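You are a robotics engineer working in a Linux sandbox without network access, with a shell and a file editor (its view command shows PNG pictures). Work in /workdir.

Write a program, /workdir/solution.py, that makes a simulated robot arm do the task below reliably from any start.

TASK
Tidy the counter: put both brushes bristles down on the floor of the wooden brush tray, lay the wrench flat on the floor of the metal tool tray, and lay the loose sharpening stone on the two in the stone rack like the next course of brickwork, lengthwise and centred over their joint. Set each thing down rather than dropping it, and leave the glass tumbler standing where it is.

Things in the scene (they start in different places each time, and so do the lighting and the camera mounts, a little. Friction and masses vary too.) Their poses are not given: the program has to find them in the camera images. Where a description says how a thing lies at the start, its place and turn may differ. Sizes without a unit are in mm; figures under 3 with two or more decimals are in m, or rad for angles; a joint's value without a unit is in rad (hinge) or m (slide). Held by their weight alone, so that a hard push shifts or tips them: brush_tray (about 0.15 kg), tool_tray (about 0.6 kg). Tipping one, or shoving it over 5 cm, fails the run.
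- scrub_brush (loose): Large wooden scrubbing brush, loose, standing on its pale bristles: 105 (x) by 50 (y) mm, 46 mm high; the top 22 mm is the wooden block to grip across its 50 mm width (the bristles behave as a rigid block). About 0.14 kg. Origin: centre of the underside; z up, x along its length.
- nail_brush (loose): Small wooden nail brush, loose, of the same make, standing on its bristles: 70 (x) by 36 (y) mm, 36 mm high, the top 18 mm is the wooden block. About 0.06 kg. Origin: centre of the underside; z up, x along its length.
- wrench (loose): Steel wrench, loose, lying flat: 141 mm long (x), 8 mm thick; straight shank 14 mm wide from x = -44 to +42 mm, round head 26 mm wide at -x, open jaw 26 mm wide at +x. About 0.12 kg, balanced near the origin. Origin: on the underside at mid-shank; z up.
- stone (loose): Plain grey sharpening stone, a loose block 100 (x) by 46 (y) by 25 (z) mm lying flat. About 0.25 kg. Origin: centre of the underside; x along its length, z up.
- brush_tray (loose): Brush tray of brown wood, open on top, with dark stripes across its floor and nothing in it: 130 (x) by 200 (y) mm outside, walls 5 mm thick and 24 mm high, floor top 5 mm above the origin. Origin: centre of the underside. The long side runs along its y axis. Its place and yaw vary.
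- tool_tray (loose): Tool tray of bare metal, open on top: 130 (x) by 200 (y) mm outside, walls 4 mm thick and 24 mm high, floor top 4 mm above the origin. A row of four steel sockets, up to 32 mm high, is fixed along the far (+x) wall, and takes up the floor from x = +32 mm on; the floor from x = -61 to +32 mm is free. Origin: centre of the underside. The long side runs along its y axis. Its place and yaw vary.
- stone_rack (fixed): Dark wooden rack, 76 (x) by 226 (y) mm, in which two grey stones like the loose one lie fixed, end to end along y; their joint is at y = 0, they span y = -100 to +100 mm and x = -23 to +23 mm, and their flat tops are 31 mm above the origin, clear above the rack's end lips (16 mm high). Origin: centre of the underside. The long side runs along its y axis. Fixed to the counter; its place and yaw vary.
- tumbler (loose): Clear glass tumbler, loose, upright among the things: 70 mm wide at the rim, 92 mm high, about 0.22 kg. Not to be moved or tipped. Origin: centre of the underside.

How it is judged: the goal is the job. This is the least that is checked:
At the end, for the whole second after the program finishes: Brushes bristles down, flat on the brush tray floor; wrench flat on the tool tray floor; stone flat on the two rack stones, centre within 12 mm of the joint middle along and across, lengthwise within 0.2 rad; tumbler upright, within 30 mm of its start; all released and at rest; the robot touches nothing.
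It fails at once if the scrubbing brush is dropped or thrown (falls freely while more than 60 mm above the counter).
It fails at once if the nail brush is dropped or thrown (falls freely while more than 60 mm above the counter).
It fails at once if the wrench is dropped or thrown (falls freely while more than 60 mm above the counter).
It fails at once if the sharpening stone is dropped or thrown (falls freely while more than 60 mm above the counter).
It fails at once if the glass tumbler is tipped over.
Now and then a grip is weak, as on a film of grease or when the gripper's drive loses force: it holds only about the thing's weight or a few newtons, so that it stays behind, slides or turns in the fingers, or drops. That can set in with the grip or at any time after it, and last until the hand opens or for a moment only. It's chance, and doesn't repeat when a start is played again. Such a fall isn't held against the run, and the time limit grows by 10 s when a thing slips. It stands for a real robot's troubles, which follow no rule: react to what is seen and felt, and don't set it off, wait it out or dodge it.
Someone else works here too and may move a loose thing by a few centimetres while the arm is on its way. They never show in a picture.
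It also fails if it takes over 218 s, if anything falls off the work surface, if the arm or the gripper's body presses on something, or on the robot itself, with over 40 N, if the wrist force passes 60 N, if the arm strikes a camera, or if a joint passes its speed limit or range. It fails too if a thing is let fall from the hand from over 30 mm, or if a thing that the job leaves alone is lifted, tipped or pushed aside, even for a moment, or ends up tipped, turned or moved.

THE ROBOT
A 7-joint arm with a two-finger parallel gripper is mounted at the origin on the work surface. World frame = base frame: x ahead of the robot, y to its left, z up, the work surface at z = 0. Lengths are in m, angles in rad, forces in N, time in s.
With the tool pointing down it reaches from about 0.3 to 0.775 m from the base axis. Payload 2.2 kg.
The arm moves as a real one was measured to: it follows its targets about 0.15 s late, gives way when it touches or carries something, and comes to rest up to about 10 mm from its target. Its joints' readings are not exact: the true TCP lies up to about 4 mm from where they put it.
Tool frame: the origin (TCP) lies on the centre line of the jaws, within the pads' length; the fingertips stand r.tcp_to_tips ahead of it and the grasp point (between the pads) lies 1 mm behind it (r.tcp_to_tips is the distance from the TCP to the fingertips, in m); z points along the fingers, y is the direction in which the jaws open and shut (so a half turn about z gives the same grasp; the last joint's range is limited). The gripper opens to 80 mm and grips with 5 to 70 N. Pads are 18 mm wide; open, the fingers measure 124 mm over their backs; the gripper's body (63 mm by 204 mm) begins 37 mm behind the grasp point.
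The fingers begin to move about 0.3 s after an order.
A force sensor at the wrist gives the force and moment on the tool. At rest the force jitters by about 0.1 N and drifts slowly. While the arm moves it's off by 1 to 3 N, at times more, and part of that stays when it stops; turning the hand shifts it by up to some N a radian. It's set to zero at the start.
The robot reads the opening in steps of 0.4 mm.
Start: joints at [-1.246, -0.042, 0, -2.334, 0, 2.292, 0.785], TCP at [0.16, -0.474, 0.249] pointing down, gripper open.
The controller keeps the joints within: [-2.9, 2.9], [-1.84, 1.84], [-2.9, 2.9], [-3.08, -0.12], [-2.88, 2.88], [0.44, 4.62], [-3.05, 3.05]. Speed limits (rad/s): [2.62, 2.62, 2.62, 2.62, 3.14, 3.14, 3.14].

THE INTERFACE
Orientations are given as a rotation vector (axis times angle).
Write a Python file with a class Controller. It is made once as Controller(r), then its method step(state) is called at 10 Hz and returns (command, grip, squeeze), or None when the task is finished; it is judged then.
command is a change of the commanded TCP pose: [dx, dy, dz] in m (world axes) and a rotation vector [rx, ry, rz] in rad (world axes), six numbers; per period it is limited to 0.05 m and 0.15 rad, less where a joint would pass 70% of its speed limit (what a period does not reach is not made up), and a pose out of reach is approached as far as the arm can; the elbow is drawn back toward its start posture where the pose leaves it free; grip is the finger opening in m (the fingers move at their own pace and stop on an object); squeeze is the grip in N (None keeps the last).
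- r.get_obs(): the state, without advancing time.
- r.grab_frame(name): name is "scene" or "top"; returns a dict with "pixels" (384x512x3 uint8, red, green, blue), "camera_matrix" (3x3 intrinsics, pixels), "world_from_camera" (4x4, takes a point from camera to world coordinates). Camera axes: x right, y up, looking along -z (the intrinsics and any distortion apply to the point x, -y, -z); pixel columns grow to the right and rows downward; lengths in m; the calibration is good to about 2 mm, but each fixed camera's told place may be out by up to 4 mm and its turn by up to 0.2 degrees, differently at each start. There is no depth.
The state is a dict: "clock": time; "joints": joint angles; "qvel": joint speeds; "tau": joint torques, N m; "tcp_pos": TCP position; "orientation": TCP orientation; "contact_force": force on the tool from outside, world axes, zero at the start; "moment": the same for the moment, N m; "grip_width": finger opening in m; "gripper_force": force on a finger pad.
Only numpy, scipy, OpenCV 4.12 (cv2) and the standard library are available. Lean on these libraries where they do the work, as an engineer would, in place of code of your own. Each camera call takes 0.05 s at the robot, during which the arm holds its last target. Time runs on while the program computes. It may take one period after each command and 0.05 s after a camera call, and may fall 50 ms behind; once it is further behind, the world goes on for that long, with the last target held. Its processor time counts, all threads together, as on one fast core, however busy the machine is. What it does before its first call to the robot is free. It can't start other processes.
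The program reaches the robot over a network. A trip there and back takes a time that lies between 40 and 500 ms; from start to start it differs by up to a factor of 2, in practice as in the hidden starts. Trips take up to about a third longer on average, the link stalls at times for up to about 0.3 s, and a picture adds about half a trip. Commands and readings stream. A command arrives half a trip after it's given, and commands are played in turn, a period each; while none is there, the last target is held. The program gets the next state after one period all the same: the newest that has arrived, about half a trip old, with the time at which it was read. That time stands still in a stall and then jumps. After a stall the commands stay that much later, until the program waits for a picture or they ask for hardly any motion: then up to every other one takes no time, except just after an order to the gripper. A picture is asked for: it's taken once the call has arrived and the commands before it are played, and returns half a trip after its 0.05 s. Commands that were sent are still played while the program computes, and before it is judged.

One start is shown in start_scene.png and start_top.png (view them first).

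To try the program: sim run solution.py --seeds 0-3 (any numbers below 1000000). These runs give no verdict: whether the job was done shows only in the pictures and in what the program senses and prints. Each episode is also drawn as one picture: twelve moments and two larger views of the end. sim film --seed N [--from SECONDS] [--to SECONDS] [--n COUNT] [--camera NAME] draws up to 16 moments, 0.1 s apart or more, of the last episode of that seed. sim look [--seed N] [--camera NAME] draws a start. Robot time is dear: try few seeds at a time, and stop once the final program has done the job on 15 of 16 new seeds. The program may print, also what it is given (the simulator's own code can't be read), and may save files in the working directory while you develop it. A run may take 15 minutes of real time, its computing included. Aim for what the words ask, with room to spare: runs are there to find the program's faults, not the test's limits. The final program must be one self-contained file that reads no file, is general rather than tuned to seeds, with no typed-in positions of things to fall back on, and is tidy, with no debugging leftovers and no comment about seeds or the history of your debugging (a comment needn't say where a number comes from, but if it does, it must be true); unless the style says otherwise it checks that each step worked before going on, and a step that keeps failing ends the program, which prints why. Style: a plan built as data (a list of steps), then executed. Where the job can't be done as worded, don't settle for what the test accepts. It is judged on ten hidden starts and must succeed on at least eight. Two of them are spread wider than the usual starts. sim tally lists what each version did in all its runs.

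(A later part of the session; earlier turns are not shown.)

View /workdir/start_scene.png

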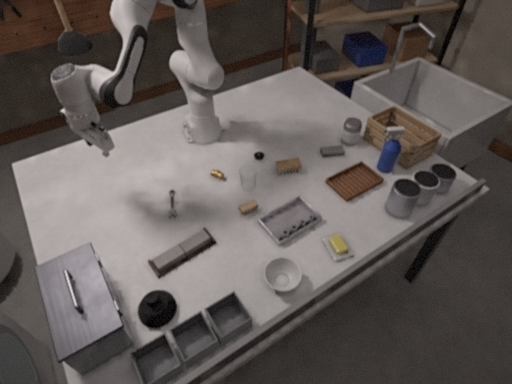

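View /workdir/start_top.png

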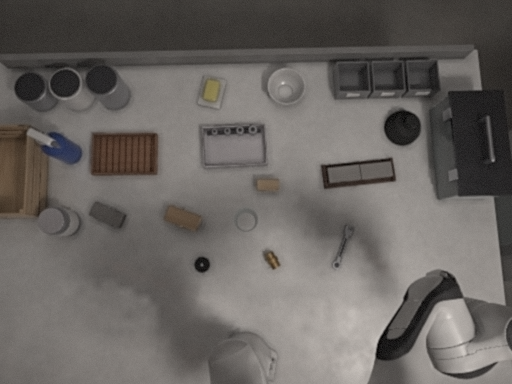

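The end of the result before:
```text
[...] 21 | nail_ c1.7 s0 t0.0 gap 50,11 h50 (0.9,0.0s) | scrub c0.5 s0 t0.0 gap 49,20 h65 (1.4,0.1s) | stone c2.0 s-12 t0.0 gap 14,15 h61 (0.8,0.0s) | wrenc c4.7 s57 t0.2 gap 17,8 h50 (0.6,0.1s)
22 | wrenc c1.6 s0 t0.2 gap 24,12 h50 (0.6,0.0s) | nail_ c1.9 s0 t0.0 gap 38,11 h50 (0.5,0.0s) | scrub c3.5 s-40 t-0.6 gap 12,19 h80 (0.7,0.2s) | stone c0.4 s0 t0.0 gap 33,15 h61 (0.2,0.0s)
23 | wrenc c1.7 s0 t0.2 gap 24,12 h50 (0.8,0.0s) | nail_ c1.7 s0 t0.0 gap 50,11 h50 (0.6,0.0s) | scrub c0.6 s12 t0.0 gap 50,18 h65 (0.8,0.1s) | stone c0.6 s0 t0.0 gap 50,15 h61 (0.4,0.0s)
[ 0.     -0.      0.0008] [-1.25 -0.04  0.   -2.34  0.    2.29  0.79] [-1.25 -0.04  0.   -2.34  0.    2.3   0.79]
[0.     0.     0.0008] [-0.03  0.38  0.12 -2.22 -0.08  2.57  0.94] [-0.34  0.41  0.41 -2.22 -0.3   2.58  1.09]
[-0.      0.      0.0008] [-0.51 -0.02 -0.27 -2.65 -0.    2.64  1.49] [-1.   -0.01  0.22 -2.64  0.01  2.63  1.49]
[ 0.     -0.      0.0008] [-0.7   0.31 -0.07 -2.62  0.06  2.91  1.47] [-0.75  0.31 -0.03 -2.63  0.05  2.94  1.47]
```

```bash
cd /workdir; python3 - <<'E'
import pickle
from solution import *
np.set_printoptions(precision=3,suppress=True,linewidth=200)
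D=pickle.load(open('det.pkl','rb'))
S=[{n:Thing(n,*v) for n,v in d.items()} for d in D]
for n in KINDS:
    P=np.array([s[n].pos[:2] for s in S if n in s]);print(n,len(P),P.min(0),P.max(0),np.hypot(*P.T).min().round(2),np.hypot(*P.T).max().round(2))
for o in ['tumbler','jar','cup','bottle','plug','brush_tray','stone_rack','stone']:
    print(o,{n:np.sort([int(1e3*s[o].plan_distance(s[n].hull()).min()) for s in S])[:3].tolist() for n in [*JOBS,*SEAT_HEIGHT] if n!=o})
s=S[12];t=s['scrub_brush'];ob=[v for k,v in s.items() if k!='scrub_brush']
print(t,t.to_local(s['jar'].pos),t.to_local(s['bottle'].pos),t.to_local(s['tool_tray'].pos))
for c,g in grasp_options(t,ob): print(round(c,1),g,g.hand(t),g.hand(t)[:3]-.21*hand_rotation(g.hand(t))[:,2])
E
```

```text
stone_rack 24 [ 0.49  -0.381] [0.704 0.356] 0.53 0.7
brush_tray 24 [ 0.514 -0.383] [0.712 0.366] 0.58 0.72
tool_tray 24 [ 0.511 -0.363] [0.718 0.394] 0.57 0.72
cup 24 [ 0.441 -0.535] [ 0.678 -0.379] 0.65 0.83
bottle 24 [0.497 0.474] [0.69 0.54] 0.71 0.85
can 24 [0.814 0.394] [0.825 0.403] 0.91 0.92
bowl 24 [ 0.727 -0.245] [ 0.834 -0.066] 0.77 0.86
plug 24 [0.249 0.014] [0.319 0.137] 0.27 0.33
scrub_brush 24 [ 0.294 -0.303] [0.552 0.445] 0.42 0.64
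nail_brush 24 [ 0.346 -0.375] [0.517 0.434] 0.43 0.62
soap 24 [0.664 0.084] [0.831 0.299] 0.73 0.85
fitting 24 [ 0.276 -0.094] [ 0.286 -0.086] 0.29 0.3
jar 24 [0.324 0.469] [0.453 0.561] 0.62 0.69
stone 24 [ 0.278 -0.431] [0.532 0.334] 0.42 0.57
wrench 24 [ 0.298 -0.384] [0.509 0.385] 0.42 0.61
tumbler 24 [ 0.323 -0.355] [0.504 0.366] 0.37 0.56
tumbler {'wrench': [24, 25, 29], 'nail_brush': [39, 63, 72], 'scrub_brush': [26, 30, 32], 'stone': [45, 53, 58], 'tool_tray': [26, 109, 127], 'brush_tray': [30, 31, 77], 'stone_rack': [27, 43, 45]}
jar {'wrench': [80, 86, 132], 'nail_brush': [37, 168, 193], 'scrub_brush': [39, 41, 46], 'stone': [157, 159, 170], 'tool_tray': [44, 104, 117], 'brush_tray': [64, 69, 70], 'stone_rack': [45, 57, 133]}
cup {'wrench': [37, 105, 160], 'nail_brush': [87, 183, 187], 'scrub_brush': [151, 188, 215], 'stone': [118, 129, 157], 'tool_tray': [49, 63, 81], 'brush_tray': [39, 47, 51], 'stone_rack': [29, 29, 34]}
bottle {'wrench': [92, 158, 208], 'nail_brush': [194, 278, 284], 'scrub_brush': [114, 120, 132], 'stone': [218, 226, 268], 'tool_tray': [21, 26, 29], 'brush_tray': [22, 25, 26], 'stone_rack': [35, 96, 103]}
plug {'wrench': [102, 106, 124], 'nail_brush': [89, 113, 115], 'scrub_brush': [55, 89, 117], 'stone': [34, 90, 98], 'tool_tray': [126, 250, 253], 'brush_tray': [143, 219, 223], 'stone_rack': [158, 170, 189]}
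brush_tray {'wrench': [39, 43, 62], 'nail_brush': [32, 41, 54], 'scrub_brush': [21, 33, 33], 'stone': [27, 43, 49], 'tool_tray': [41, 41, 44], 'stone_rack': [32, 34, 61]}
stone_rack {'wrench': [33, 35, 48], 'nail_brush': [24, 28, 57], 'scrub_brush': [31, 63, 90], 'stone': [28, 31, 31], 'tool_tray': [28, 30, 30], 'brush_tray': [32, 34, 61]}
stone {'wrench': [34, 48, 58], 'nail_brush': [29, 52, 55], 'scrub_brush': [20, 57, 76], 'tool_tray': [45, 53, 85], 'brush_tray': [28, 43, 49], 'stone_rack': [28, 31, 31]}
Thing(name='scrub_brush', pos=array([0.455, 0.445, 0.   ]), yaw=np.float64(0.7726646259971647), score=0.0) [-0.015  0.113  0.   ] [ 0.206 -0.085  0.   ] [ 0.057 -0.189  0.   ]
3.5 Grasp(offset=0.033, height=np.float64(0.03801492924643651), tilt=0.8, width=0.05, opening=0.08, half_turns=0) [0.479 0.468 0.038 0.773 0.8  ] [0.587 0.573 0.184]
3.7 Grasp(offset=0.04, height=np.float64(0.03784223358991637), tilt=0.6, width=0.05, opening=0.08, half_turns=0) [0.484 0.473 0.038 0.773 0.6  ] [0.569 0.556 0.211]
4.2 Grasp(offset=0.033, height=np.float64(0.03801492924643651), tilt=0.8, width=0.05, opening=0.07, half_turns=0) [0.479 0.468 0.038 0.773 0.8  ] [0.587 0.573 0.184]
4.3 Grasp(offset=0.04, height=np.float64(0.03784223358991637), tilt=0.6, width=0.05, opening=0.07, half_turns=0) [0.484 0.473 0.038 0.773 0.6  ] [0.569 0.556 0.211]
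5.1 Grasp(offset=0.024, height=np.float64(0.037987102129407715), tilt=0.95, width=0.05, opening=0.08, half_turns=0) [0.472 0.462 0.038 0.773 0.95 ] [0.595 0.581 0.16 ]
5.4 Grasp(offset=0.04, height=np.float64(0.03801492924643651), tilt=0.8, width=0.05, opening=0.08, half_turns=0) [0.484 0.473 0.038 0.773 0.8  ] [0.592 0.578 0.184]
5.8 Grasp(offset=0.024, height=np.float64(0.037987102129407715), tilt=0.95, width=0.05, opening=0.07, half_turns=0) [0.472 0.462 0.038 0.773 0.95 ] [0.595 0.581 0.16 ]
6.1 Grasp(offset=0.04, height=np.float64(0.03801492924643651), tilt=0.8, width=0.05, opening=0.07, half_turns=0) [0.484 0.473 0.038 0.773 0.8  ] [0.592 0.578 0.184]
6.3 Grasp(offset=0.024, height=np.float64(0.03801492924643651), tilt=0.8, width=0.05, opening=0.08, half_turns=0) [0.472 0.462 0.038 0.773 0.8  ] [0.58  0.567 0.184]
7.0 Grasp(offset=0.024, height=np.float64(0.03801492924643651), tilt=0.8, width=0.05, opening=0.07, half_turns=0) [0.472 0.462 0.038 0.773 0.8  ] [0.58  0.567 0.184]
```

```bash
cd /workdir; python3 - <<'E'
s=open('solution.py').read()
a=s.index('def clearance(');b=s.index('def reachable(')
s=s[:a]+'''def clearances(points, obstacles):
    """Distance of the points from each obstacle nearby; those that may be touched count as a little further."""
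    middle = points.mean(axis=0)
    spread = np.linalg.norm((points - middle)[:, :2], axis=1).max()
    return [thing.distance(points).min() + (0.008 if thing.name in TOUCHABLE else 0)
            for thing in obstacles if thing.plan_distance(middle) < spread + 0.05]


def tightness(gap):
    return np.inf if gap < LEAST_CLEARANCE else (max(0, GOOD_CLEARANCE - gap) / 0.008) ** 2


def hand_cost(grasp, thing, obstacles):
    return sum(map(tightness, clearances(hand_points(grasp.hand(thing), grasp.opening), obstacles)))


'''+s[b:]
s=s.replace('gaps = np.array([clearance(body(pose), obstacles) for pose in path])','gaps = np.array([min(clearances(body(pose), obstacles), default=1) for pose in path])')
s=s.replace('ESSENTIAL = {*JOBS, *SEAT_HEIGHT, "tumbler"}','TOUCHABLE = {*JOBS, *SEAT_HEIGHT}\nESSENTIAL = TOUCHABLE | {"tumbler"}').replace('not in ESSENTIAL - {"tumbler"}','not in TOUCHABLE')
s=s.replace('(tilt / 0.6) ** 2 +','abs(tilt) / 0.4 +').replace('(0, 0.2104, 0)','(0, 0.2112, 0)').replace('LEAST_CLEARANCE = 0.003','LEAST_CLEARANCE = 0.005')
s=s.replace('''            if transfers[name].cost < 4:
                break''','''            if transfers[name].cost < 7:
                break''')
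s=s.replace('if self.arm.state["grip_width"] > (opening + self.arm.state["grip_width"]) / 2 - 0.004:','if self.arm.state["grip_width"] > opening - 0.008:')
open('solution.py','w').write(s)
t=open('dev/t3.py').read()
t=t.replace('clearance(hand_points(a,g.opening),ob)','min(clearances(hand_points(a,g.opening),ob)+[.05])').replace('clearance(hand_points(b,g.opening),ob)','min(clearances(hand_points(b,g.opening),ob)+[.05])')
t=t[:t.index("    L=pickle")]
open('dev/t3.py','w').write(t)
E
cat > dev/log.py <<'E'

import pickle as _pk
_Base=Controller
class _Rec:
    def __init__(s,r,c): s.r=r;s.c=c
    def get_obs(s): return s.r.get_obs()
    def grab_frame(s,n):
        f=s.r.grab_frame(n); s.c.frames.append((n,f,s.r.get_obs(),s.c.tag,dict(s.c.scene.things),s.c.scene.eye_shifts.copy())); return f
class Controller(_Base):
    def __init__(s,r):
        super().__init__(_Rec(r,s)); s.frames=[];s.log=[];s.tag='';s.notes=[]
        for n in 'discover survey confirm_scene confirm_goal confirm_placed travel lower reach reach_table grip carry set_down release let_go push'.split():
            if hasattr(s,n): setattr(s,n,s.wrap(n,getattr(s,n)))
        f0=s.scene.follow
        def follow(v,n):
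            o=s.scene[n]; r=f0(v,n); q=refine(v,s.scene[n],.004)
            s.notes.append(f"{s.arm.state['clock']:.1f} {s.tag} {n} {r} share {visible_share(v,o):.2f} score {o.score:.2f}->{q.score:.2f} d {np.round(1e3*(q.pos-o.pos),1)} dyaw {q.yaw-o.yaw:.2f}"); return r
        s.scene.follow=follow
    def wrap(s,n,f):
        def g(*a):
            old=s.tag; s.tag=n
            st=s.arm.state
            s.notes.append(f"{st['clock']:.1f} >> {n} tcp {np.round(st['tcp_pos']*1e3,1)} err {np.round(s.arm.error()*1e3,1)} F {np.round(st['contact_force'],1)} w {st['grip_width']*1e3:.1f} gf {st['gripper_force']:.0f}")
            if n=='grip': s.notes.append(f"   {a[1].grasp} cost {a[1].cost:.1f} final {a[1].final} goal {np.round(a[1].goal.pos*1e3,1)}")
            if n=='release': s.notes.append(f"   dz {1e3*(st['tcp_pos'][2]-s.held[1].grasp.hand(s.held[1].goal)[2]):.1f}")
            r=yield from f(*a); s.tag=old; return r
        return g
    def report(s,m): s.notes.append('!! '+m); super().report(m)
    def step(s,st):
        try: c=super().step(st)
        except Exception:
            import traceback; print(traceback.format_exc()); c=None
        s.log.append((s.tag,st,s.arm.aim.copy()))
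        if c is None or (st['clock']>200 and len(s.log)%30==0) or len(s.log)%300==0:
            k=int(s.frames[0][1]['pixels'].sum())
            if not hasattr(s,'said'): print('ID',k); s.said=1
            _pk.dump(dict(log=s.log,notes=s.notes,frames=[f[:4]+({n:(t.pos,t.yaw,t.score) for n,t in f[4].items()},f[5]) for f in s.frames],end={n:(t.pos,t.yaw,t.score) for n,t in s.scene.things.items()}),open(f'/workdir/runs/{k}.pkl','wb'))
        return c
E
mkdir -p runs; cat > dev/run.sh <<'E'
cd /workdir; cat solution.py dev/log.py > dev/logged.py
sim run dev/logged.py --seeds $1 > run.log; cat run.log
python3 - <<'P'
import re,os,pickle
for blk in re.split(r'(?m)^(?=seed \d+: )',open('run.log').read()):
    m=re.match(r'seed (\d+): .*?ID (\d+)',blk,re.S)
    if m:
        os.rename(f'runs/{m[2]}.pkl',f'runs/s{m[1]}.pkl'); open(f'runs/s{m[1]}.txt','w').write('\n'.join(pickle.load(open(f'runs/s{m[1]}.pkl','rb'))['notes'])+'\n')
P
E
time bash dev/run.sh 3; cat runs/s3.txt
```

```text
seed 3: ran (138.25 s, 11.97 s of it while the program computed)
  peaks (forces smoothed over 0.04 s; joint_speed as a share of its limit): {'wrist_N': 15.74, 'joint_speed': 0.46}; upsets: ['scrub_brush was moved 25 mm at 10.4 s']
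  printed:
    [ 12.0 s] wrench: moved meanwhile: scrub_brush
    [ 35.1 s] wrench set down
    [ 37.9 s] nail_brush: moved meanwhile: wrench
    ID 57743075
    [ 56.3 s] nail_brush set down
    [ 77.0 s] scrub_brush set down
    [ 94.5 s] wrench: the fingers closed to 4 mm
    [108.3 s] wrench: moved meanwhile: wrench
    [130.0 s] stone: it does not lie as it should
    [136.4 s] done: everything is in its place
seed 3 drawn, picture: /workdir/pics/film_26_3.png
1 run
0.0 >> discover tcp [ 159.2 -472.7  248.3] err [ 0.   0.   0.  -2.3 -0.8  0. ] F [0. 0. 0.] w 80.5 gf 0
8.8 >> travel tcp [ 159.2 -472.7  248.3] err [ 0.  -0.   0.  -2.3 -0.8 -0. ] F [-0.2  0.1 -0.1] w 80.1 gf 0
11.0 >> confirm_scene tcp [477.7 -63.1 164.3] err [  4.6 125.2 -24.3 -13.   30.  285.4] F [-0.8  1.6  0.2] w 34.0 gf 0
12.0 confirm_scene wrench seen share 0.97 score 0.95->1.06 d [-0.4 -0.9  0. ] dyaw 0.03
12.0 confirm_scene nail_brush seen share 1.00 score 0.95->0.96 d [ 2.8 -4.7  0. ] dyaw -0.02
12.0 confirm_scene scrub_brush moved share 1.00 score 1.04->0.98 d [-11.9  18.6   0. ] dyaw -0.01
12.0 confirm_scene tumbler hidden share 0.24 score 0.82->0.42 d [ 5.4 -2.6  0. ] dyaw 0.00
!! wrench: moved meanwhile: scrub_brush
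12.8 >> travel tcp [476.9  60.4 142.4] err [ 5.4  1.6 -2.4 -2.3 -8.2 12.2] F [-0.4  0.1 -0.4] w 34.0 gf 0
12.8 >> confirm_scene tcp [476.9  60.4 142.4] err [ 5.4  1.6 -2.4 -2.3 -8.2 12.2] F [-0.4  0.1 -0.4] w 34.0 gf 0
13.7 confirm_scene wrench seen share 0.94 score 0.95->1.06 d [-0.4 -0.9  0. ] dyaw 0.03
13.7 confirm_scene nail_brush seen share 1.00 score 0.95->0.96 d [ 2.6 -4.4  0. ] dyaw -0.01
13.7 confirm_scene scrub_brush seen share 1.00 score 0.98->1.00 d [ 3.8 -3.8  0. ] dyaw -0.02
13.7 confirm_scene tumbler hidden share 0.22 score 0.82->0.39 d [ 4.3 -2.   0. ] dyaw 0.00
13.7 >> lower tcp [479.3  60.9 142. ] err [ 3.   1.2 -2.   4.2 -6.   9.5] F [-0.5  0.1 -0.2] w 34.0 gf 0
15.4 >> confirm_scene tcp [479.5  63.1  82.9] err [  2.7  -1.  -44.9 -10.2 -12.5  11.1] F [0.3 0.6 0.1] w 34.0 gf 0
16.3 confirm_scene wrench hidden share 0.40 score 0.95->0.72 d [ 0.1 -4.8  0. ] dyaw 0.10
16.3 confirm_scene nail_brush hidden share 0.38 score 0.95->0.80 d [ 1.8 -1.3  0. ] dyaw -0.01
16.3 confirm_scene scrub_brush seen share 0.79 score 0.98->0.96 d [-0.3  3.   0. ] dyaw 0.00
16.3 confirm_scene tumbler hidden share 0.00 score 0.82->0.00 d [-7.4 -7.4  0. ] dyaw 0.00
16.3 >> reach_table tcp [484.3  62.2  40.4] err [-2.  -0.1 -2.4 -0.1 -4.   4.4] F [-0.7  0.  -0.3] w 34.0 gf 0
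16.3 >> reach tcp [484.3  62.2  40.4] err [-2.  -0.1 -2.4 -0.1 -4.   4.4] F [-0.7  0.  -0.3] w 34.0 gf 0
21.2 >> grip tcp [481.2  62.2  10.1] err [ 1.  -0.2 -0.8  0.3 -0.7 -1.2] F [-3.2  0.4 10.2] w 34.0 gf 5
   Grasp(offset=-0.03, height=np.float64(0.009628556599885483), tilt=-0.2, width=0.014, opening=0.034, half_turns=1) cost 2.4 final True goal [581.5 354.3   4. ]
22.5 >> carry tcp [482.9  62.   10.8] err [-0.7  0.  -1.5 -0.2  2.1 -0.8] F [-1.1  0.1  1.8] w 13.2 gf 50
25.5 >> confirm_goal tcp [600.9 320.8  57.4] err [-20.8  63.4   2.2 -48.3   3.9 390.1] F [-0.6 -1.3 -1.2] w 13.2 gf 50
26.5 confirm_goal tool_tray seen share 0.75 score 0.66->0.60 d [-3.1  4.1  0. ] dyaw -0.03
26.5 confirm_goal nail_brush seen share 1.00 score 0.95->0.88 d [-3.7  4.5  0. ] dyaw 0.07
26.5 >> set_down tcp [582.8 382.9  56.7] err [ -2.7   1.3   3.  -29.6  -2.9   6.5] F [-0.4 -0.5 -1.3] w 13.2 gf 50
31.9 >> release tcp [580.2 384.5  17.7] err [-0.  -0.3 -3.   3.8 -2.7  1.1] F [-2.2 -0.8 10.7] w 13.2 gf 50
   dz 4.1
34.2 >> confirm_placed tcp [593.2 392.5  69.2] err [-13.1  -8.3  70.8 -25.   31.7  -5.9] F [ 0.  -1.5  0.7] w 34.0 gf 0
35.1 confirm_placed wrench seen share 1.00 score 0.95->0.58 d [-5.3 -1.3  0. ] dyaw -0.08
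!! wrench set down
35.8 >> travel tcp [579.3 383.7 128.4] err [ 0.8  0.5 11.6 -8.2 10.9 -2.9] F [-0.4 -0.6  0.1] w 34.0 gf 0
36.9 >> confirm_scene tcp [542.9 317.1 125.5] err [ -85.8  -91.5   14.5  141.9  -84.9 -477.9] F [-0.8 -0.6  0.4] w 65.8 gf 0
37.9 confirm_scene wrench moved share 1.00 score 0.95->0.70 d [-41.4  26.4   0. ] dyaw 0.01
37.9 confirm_scene nail_brush seen share 1.00 score 0.95->0.93 d [ 3.4 -2.5  0. ] dyaw 0.07
37.9 confirm_scene tumbler seen share 1.00 score 0.82->0.59 d [0.9 4.9 0. ] dyaw 0.00
!! nail_brush: moved meanwhile: wrench
38.5 >> travel tcp [451.1 221.4 131. ] err [  6.    4.2   9.   16.  -13.7 -30.8] F [-0.8 -0.3 -0.1] w 66.2 gf 0
38.5 >> confirm_scene tcp [451.1 221.4 131. ] err [  6.    4.2   9.   16.  -13.7 -30.8] F [-0.8 -0.3 -0.1] w 66.2 gf 0
39.4 confirm_scene wrench seen share 1.00 score 0.70->0.71 d [-0.1  0.1  0. ] dyaw 0.00
39.4 confirm_scene nail_brush seen share 1.00 score 0.95->0.94 d [ 3.8 -1.2  0. ] dyaw 0.09
39.4 confirm_scene tumbler seen share 1.00 score 0.82->0.59 d [2.3 5.  0. ] dyaw 0.00
39.4 >> lower tcp [453.5 223.2 134.4] err [  3.7   2.4   5.6   9.4  -5.8 -23.3] F [-1.1 -0.   0.4] w 66.2 gf 0
40.5 >> confirm_scene tcp [452.7 223.6 114. ] err [  4.4   2.1 -48.    7.3  -6.9 -13.4] F [-1.5 -0.1  0.6] w 66.2 gf 0
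41.5 confirm_scene wrench seen share 1.00 score 0.70->0.70 d [-0.1  0.1  0. ] dyaw 0.00
41.5 confirm_scene nail_brush hidden share 0.30 score 0.95->0.41 d [ 5.4 -7.4  0. ] dyaw -0.21
41.5 confirm_scene tumbler lost share 1.00 score 0.82->0.31 d [ 2.2 -2.2  0. ] dyaw 0.00
41.5 >> reach tcp [455.  224.3  67.2] err [ 2.2  1.3 -1.2  1.1  0.9 -2.5] F [-0.9 -0.1 -0.2] w 66.2 gf 0
43.4 >> grip tcp [456.4 225.3  31.3] err [ 0.7  0.4 -1.3 -0.7 -2.9 -0.8] F [-1.  -0.3 -0.1] w 66.2 gf 0
   Grasp(offset=0, height=np.float64(0.03), tilt=0, width=0.036, opening=0.066, half_turns=0) cost 1.4 final True goal [671.4  -5.3   5. ]
44.8 >> carry tcp [457.6 226.7  31.9] err [-0.4 -1.  -1.9 -7.3 -3.1  4.7] F [-0.9 -0.6  0.2] w 35.5 gf 50
47.4 >> confirm_goal tcp [618.5  77.8  82.8] err [  52.9  -83.1   -2.8   14.1   43.  -294.4] F [-1.6  1.8 -1.1] w 35.5 gf 50
48.4 confirm_goal brush_tray seen share 0.73 score 0.98->0.92 d [0.  0.3 0. ] dyaw 0.00
48.4 >> set_down tcp [673.1  -1.1  79. ] err [-1.7 -4.2  1.  11.6 33.9 -2.4] F [-0.2  0.3 -0.8] w 35.5 gf 50
53.2 >> release tcp [670.7  -4.8  38. ] err [  0.7  -0.5  -2.9   0.3 -11.8   1.2] F [-2.2 -0.5  6.1] w 35.5 gf 50
   dz 3.0
55.4 >> confirm_placed tcp [683.9  -5.4  65.8] err [-12.5   0.1  74.2  -0.2  29.1   0. ] F [-0.8  0.5  1.3] w 66.2 gf 0
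56.3 confirm_placed nail_brush seen share 0.97 score 0.95->1.01 d [0.1 1.4 0. ] dyaw 0.01
!! nail_brush set down
57.2 >> travel tcp [671.8  -5.3 133.4] err [-0.4 -0.1  6.6 -3.7 13.1 -0. ] F [-0.4  0.1  0.2] w 66.2 gf 0
58.4 >> confirm_scene tcp [560.6 -34.  128.7] err [-134.8  -10.4   11.3   -8.   -46.5 -480. ] F [-1.1 -1.2  0.1] w 80.1 gf 0
59.3 confirm_scene scrub_brush seen share 1.00 score 0.98->1.00 d [-0.7  2.1  0. ] dyaw 0.00
59.3 confirm_scene tumbler seen share 0.65 score 0.82->0.72 d [1.6 0.3 0. ] dyaw 0.00
59.3 >> lower tcp [420.1 -43.7 135.8] err [  5.6  -0.7   4.2  -8.5 -24.2   0.3] F [ 0.   0.2 -0.2] w 80.1 gf 0
60.4 >> confirm_scene tcp [419.8 -44.6 121.3] err [  6.    0.2 -45.3  -1.6 -10.5   1.1] F [-0.3  0.7 -0.1] w 80.1 gf 0
61.3 confirm_scene scrub_brush seen share 0.67 score 0.98->0.97 d [-1.3  5.7  0. ] dyaw -0.04
61.3 confirm_scene tumbler seen share 0.70 score 0.82->0.72 d [ 1.7 -0.7  0. ] dyaw 0.00
61.3 >> reach tcp [421.9 -45.1  76.6] err [ 3.9  0.6 -0.6 12.3 -2.  -6. ] F [-0.2  0.3  0.3] w 80.1 gf 0
64.0 >> grip tcp [427.  -44.4  36.8] err [-1.2  0.  -0.8  4.7 -4.2  2.2] F [-0.1  0.  -0.1] w 80.1 gf 0
   Grasp(offset=0, height=np.float64(0.036), tilt=0, width=0.05, opening=0.08, half_turns=0) cost 0.5 final True goal [672.9 -92.3   5. ]
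65.4 >> carry tcp [427.4 -44.7  36.4] err [-1.7  0.3 -0.4  0.7 -2.9  5.6] F [-0.2  0.1  0.6] w 49.9 gf 50
67.9 >> confirm_goal tcp [571.  -73.  105.2] err [ 101.9  -19.3   -4.2   17.3   46.7 -329. ] F [-1.3  0.5 -0.7] w 49.9 gf 50
68.9 confirm_goal brush_tray seen share 0.65 score 0.98->0.89 d [-0.3 -0.3  0. ] dyaw 0.00
68.9 confirm_goal nail_brush hidden share 0.00 score 0.95->0.00 d [-7.4 -7.4  0. ] dyaw 0.00
68.9 >> set_down tcp [674.2 -92.8  98. ] err [-1.3  0.5  3.  13.7 27.7 -5.4] F [ 0.4 -0.  -1. ] w 49.9 gf 50
73.8 >> release tcp [674.3 -92.2  42.9] err [-1.4 -0.1 -3.  -1.4 -2.7  1. ] F [-1.3  0.1  4.5] w 49.9 gf 50
   dz 1.9
76.1 >> confirm_placed tcp [685.1 -93.9  69.1] err [-12.2   1.6  70.9   4.2  36.3   0.5] F [1.6 1.2 0.9] w 80.1 gf 0
77.0 confirm_placed scrub_brush seen share 0.65 score 0.98->1.07 d [-0.9  7.4  0. ] dyaw 0.04
!! scrub_brush set down
77.0 >> survey tcp [674.1 -92.3 132.6] err [-1.2 -0.   7.4 -1.1 19.4  0.1] F [ 0.4  0.3 -0.1] w 80.1 gf 0
77.0 >> travel tcp [674.1 -92.3 132.6] err [-1.2 -0.   7.4 -1.1 19.4  0.1] F [ 0.4  0.3 -0.1] w 80.1 gf 0
81.8 survey brush_tray seen share 2.00 score 0.98->0.97 d [-0.6  0.6  0. ] dyaw 0.00
81.8 survey tool_tray seen share 2.00 score 0.66->0.68 d [2.2 1.  0. ] dyaw -0.01
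81.8 survey tumbler seen share 2.00 score 0.82->0.87 d [-0.3  0.   0. ] dyaw 0.00
81.8 survey wrench seen share 2.00 score 0.70->0.61 d [-9.8 -0.9  0. ] dyaw -0.14
81.8 survey nail_brush seen share 2.00 score 0.95->1.03 d [1.9 0.8 0. ] dyaw 0.01
81.8 survey scrub_brush seen share 2.00 score 0.98->1.02 d [-0.1  5.3  0. ] dyaw 0.03
81.8 survey stone seen share 2.00 score 0.92->0.91 d [-1.   0.7  0. ] dyaw 0.02
82.5 >> travel tcp [ 159.4 -475.4  242.8] err [-0.3  2.7  5.5  1.5 22.1 25.6] F [-0.3 -0.1 -0.2] w 80.1 gf 0
86.2 >> confirm_scene tcp [562.1 277.2 150.7] err [-31.8 102.8 -10.7 -21.4 -17.1 312.4] F [0.6 2.1 0.7] w 34.0 gf 0
87.2 confirm_scene wrench seen share 1.00 score 0.61->0.61 d [7.3 0.8 0. ] dyaw 0.10
87.2 >> lower tcp [525.2 376.3 138.1] err [ 5.1  3.7  1.9 -5.5  2.2 17.2] F [-0.3 -0.4  0.3] w 34.0 gf 0
88.6 >> confirm_scene tcp [524.5 375.7  87. ] err [  5.8   4.3 -45.   16.  -23.6   6.9] F [-1.1  0.7  0.9] w 34.0 gf 0
89.6 confirm_scene wrench hidden share 0.45 score 0.61->0.47 d [-4.3 -6.6  0. ] dyaw 0.10
89.6 >> reach_table tcp [530.9 380.9  43.3] err [ -0.6  -0.9  -1.3   4.9 -12.1   3.9] F [-0.4 -0.2  0.1] w 34.0 gf 0
89.6 >> reach tcp [530.9 380.9  43.3] err [ -0.6  -0.9  -1.3   4.9 -12.1   3.9] F [-0.4 -0.2  0.1] w 34.0 gf 0
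93.1 >> grip tcp [530.2 380.3  14.2] err [ 0.1 -0.3 -0.8 -0.1 -1.5  1.4] F [-2.8 -1.5  8.1] w 34.0 gf 4
   Grasp(offset=0, height=np.float64(0.008), tilt=0, width=0.014, opening=0.034, half_turns=1) cost 1.4 final True goal [583.7 355.5   4. ]
!! wrench: the fingers closed to 4 mm
94.5 >> let_go tcp [532.1 380.8  14.5] err [-1.8 -0.8 -1.1 -4.2  2.3 -5.6] F [-1.2 -0.6  1.2] w 3.8 gf 50
95.7 >> survey tcp [532.  381.1  14.5] err [-1.7 -1.1 -0.  -4.4  2.2 -1.1] F [-0.5 -0.5 -0.2] w 26.8 gf 0
95.7 >> travel tcp [532.  381.1  14.5] err [-1.7 -1.1 -0.  -4.4  2.2 -1.1] F [-0.5 -0.5 -0.2] w 26.8 gf 0
103.0 survey brush_tray seen share 2.00 score 0.97->0.97 d [ 0.1 -0.3  0. ] dyaw -0.00
103.0 survey tool_tray seen share 2.00 score 0.68->0.63 d [-8.3 -6.1  0. ] dyaw -0.12
103.0 survey tumbler seen share 2.00 score 0.87->0.86 d [0.1 0.2 0. ] dyaw 0.00
103.0 survey wrench seen share 2.00 score 0.61->0.53 d [-5.4  0.3  0. ] dyaw -0.09
103.0 survey nail_brush seen share 2.00 score 1.03->1.02 d [ 0.2 -0.1  0. ] dyaw -0.02
103.0 survey scrub_brush seen share 2.00 score 1.02->1.02 d [ 0.1 -0.1  0. ] dyaw 0.02
103.0 survey stone seen share 2.00 score 0.91->0.91 d [ 0.2 -2.5  0. ] dyaw -0.05
103.8 >> travel tcp [ 158.1 -477.8  241.9] err [  1.1   5.1   6.4   8.2   8.4 -17.4] F [ 0.2  0.1 -0. ] w 28.7 gf 0
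107.4 >> confirm_scene tcp [548.2 298.5 148.6] err [-23.3  81.7  -8.6 -13.4  -9.4 231.3] F [-0.6  0.5 -1.3] w 34.0 gf 0
108.3 confirm_scene wrench moved share 1.00 score 0.53->0.65 d [11.9 -0.9  0. ] dyaw 0.09
!! wrench: moved meanwhile: wrench
108.5 >> travel tcp [517.6 374.9 139.1] err [7.3 5.4 0.9 0.2 6.9 1.7] F [-1.  -0.1  0. ] w 34.0 gf 0
111.2 >> confirm_scene tcp [ 453.7 -219.5  132.4] err [-104.   -84.7    7.6   -0.6  -35.8  -11. ] F [-0.6 -0.3  2.5] w 76.0 gf 0
112.2 confirm_scene stone seen share 1.00 score 0.91->0.92 d [0.1 2.3 0. ] dyaw 0.06
112.2 >> lower tcp [ 345.8 -305.6  134.7] err [  3.9   1.3   5.3 -11.6 -24.8  -2. ] F [-0.3 -0.1 -0.2] w 76.0 gf 0
113.5 >> confirm_scene tcp [ 344.7 -299.5   98.4] err [  5.   -4.8 -43.4  -4.7  -7.2  -1.6] F [-1.5 -0.5  0.2] w 76.0 gf 0
114.4 confirm_scene stone hidden share 0.49 score 0.91->0.90 d [3.7 1.4 0. ] dyaw 0.05
114.4 >> reach tcp [ 348.7 -304.8   56.4] err [ 1.   0.6 -1.4 -0.4  0.5 -2.4] F [-0.7 -0.1  0.2] w 76.0 gf 0
116.5 >> grip tcp [ 349.4 -304.7   17.5] err [ 0.4  0.4 -1.5 -3.4 -1.1 -1.7] F [-0.6 -0.2 -0. ] w 76.0 gf 0
   Grasp(offset=0, height=np.float64(0.016), tilt=0, width=0.046, opening=0.076, half_turns=0) cost 0.3 final True goal [ 499.2 -357.9   31. ]
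117.9 >> carry tcp [ 351.  -304.9   17.8] err [-1.3  0.7 -1.8 -5.9  4.2 -0.4] F [-1.   0.1  1.1] w 45.7 gf 50
120.0 >> confirm_goal tcp [ 369.3 -312.4   74.3] err [129.9 -45.6   2.7   8.6  35.5 358.1] F [-2.4  0.9 -4.4] w 45.7 gf 32
121.0 >> set_down tcp [ 502.1 -359.4   73.2] err [-2.9  1.5  3.8 -2.  35.4 18.2] F [-0.7 -0.4 -2.9] w 45.7 gf 32
126.9 >> release tcp [ 498.1 -358.    49.7] err [ 1.1  0.  -2.9  0.2 -7.4 -2.8] F [-1.2 -0.1  2.8] w 45.7 gf 32
   dz 2.7
129.1 >> confirm_placed tcp [ 506.3 -363.7   69. ] err [-7.2  5.8 71.  16.1 12.6 -3.3] F [-0.6  0.2 -2. ] w 76.0 gf 0
130.0 confirm_placed stone moved share 0.63 score 0.91->0.87 d [24.7 50.   0. ] dyaw 0.00
!! stone: it does not lie as it should
130.0 >> let_go tcp [ 499.8 -359.7  136.7] err [-0.6  1.8  3.3 11.6 -0.9 -3.2] F [-0.3 -0.5 -0. ] w 76.0 gf 0
130.2 >> survey tcp [ 499.9 -359.8  137.2] err [-0.7  1.9  2.8 12.1 -0.3 -3.2] F [-0.4 -0.5 -0.1] w 76.0 gf 0
130.2 >> travel tcp [ 499.9 -359.8  137.2] err [-0.7  1.9  2.8 12.1 -0.3 -3.2] F [-0.4 -0.5 -0.1] w 76.0 gf 0
136.4 survey brush_tray seen share 2.00 score 0.97->0.97 d [0.  0.3 0. ] dyaw 0.00
136.4 survey tool_tray seen share 2.00 score 0.63->0.63 d [-0.3  0.   0. ] dyaw 0.00
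136.4 survey tumbler seen share 2.00 score 0.86->0.86 d [ 0.1 -0.4  0. ] dyaw 0.00
136.4 survey wrench seen share 2.00 score 0.65->0.52 d [-5.3  4.1  0. ] dyaw -0.08
136.4 survey nail_brush seen share 2.00 score 1.02->1.03 d [0. 0. 0.] dyaw 0.00
136.4 survey scrub_brush seen share 2.00 score 1.02->1.02 d [-0.2  0.3  0. ] dyaw -0.01
136.4 survey stone moved share 2.00 score 0.86->0.89 d [-23.6 -48.3   0. ] dyaw 0.04
!! done: everything is in its place

real	1m41.247s
user	0m0.423s
sys	0m0.034s
```

View /workdir/pics/film_26_3.png

```bash
cd /workdir; cat > dev/crops.py <<'E'
# usage: crops.py seed name [tag]: zoomed crops round a thing in each recorded frame
import sys,pickle; sys.path.insert(0,'.')
from solution import *
R=pickle.load(open(f'runs/s{sys.argv[1]}.pkl','rb')); ims=[]
t0,t1=(float(x) for x in sys.argv[3:5])
prev=None
for cam,f,st,tag,th,sh in R['frames']:
    if not t0<=st['clock']<=t1 or (cam,tag)==prev==('top',tag): continue
    prev=(cam,tag)
    v=View([f]); v.eye+=sh[int(cam=='scene')]; hide_robot(v,st)
    p=R['end'][sys.argv[2]][0]; u,w=v.project(p+up(.02))
    im=cv2.resize(f['pixels'][...,::-1],None,fx=2,fy=2,interpolation=cv2.INTER_CUBIC)
    im[cv2.morphologyEx(v.visible,cv2.MORPH_GRADIENT,np.ones((2,2),'u1'))>0]=(0,0,255)
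    im=cv2.resize(cv2.getRectSubPix(im,(180,150),(u,w)),None,fx=2,fy=2,interpolation=cv2.INTER_CUBIC)
    cv2.putText(im,f"{st['clock']:.1f} {tag}",(3,15),0,.5,(0,255,255)); ims.append(im)
while len(ims)%5: ims.append(ims[0]*0)
cv2.imwrite(sys.argv[5],np.vstack([np.hstack(ims[i:i+5]) for i in range(0,len(ims),5)]))
E
python3 dev/crops.py 3 tool_tray 24 105 a.png;python3 dev/crops.py 3 stone_rack 119 140 b.png; python3 -c "
import cv2,numpy as np;cv2.imwrite('z.png',np.vstack([cv2.imread('a.png'),cv2.imread('b.png')]))"
```

View /workdir/z.png

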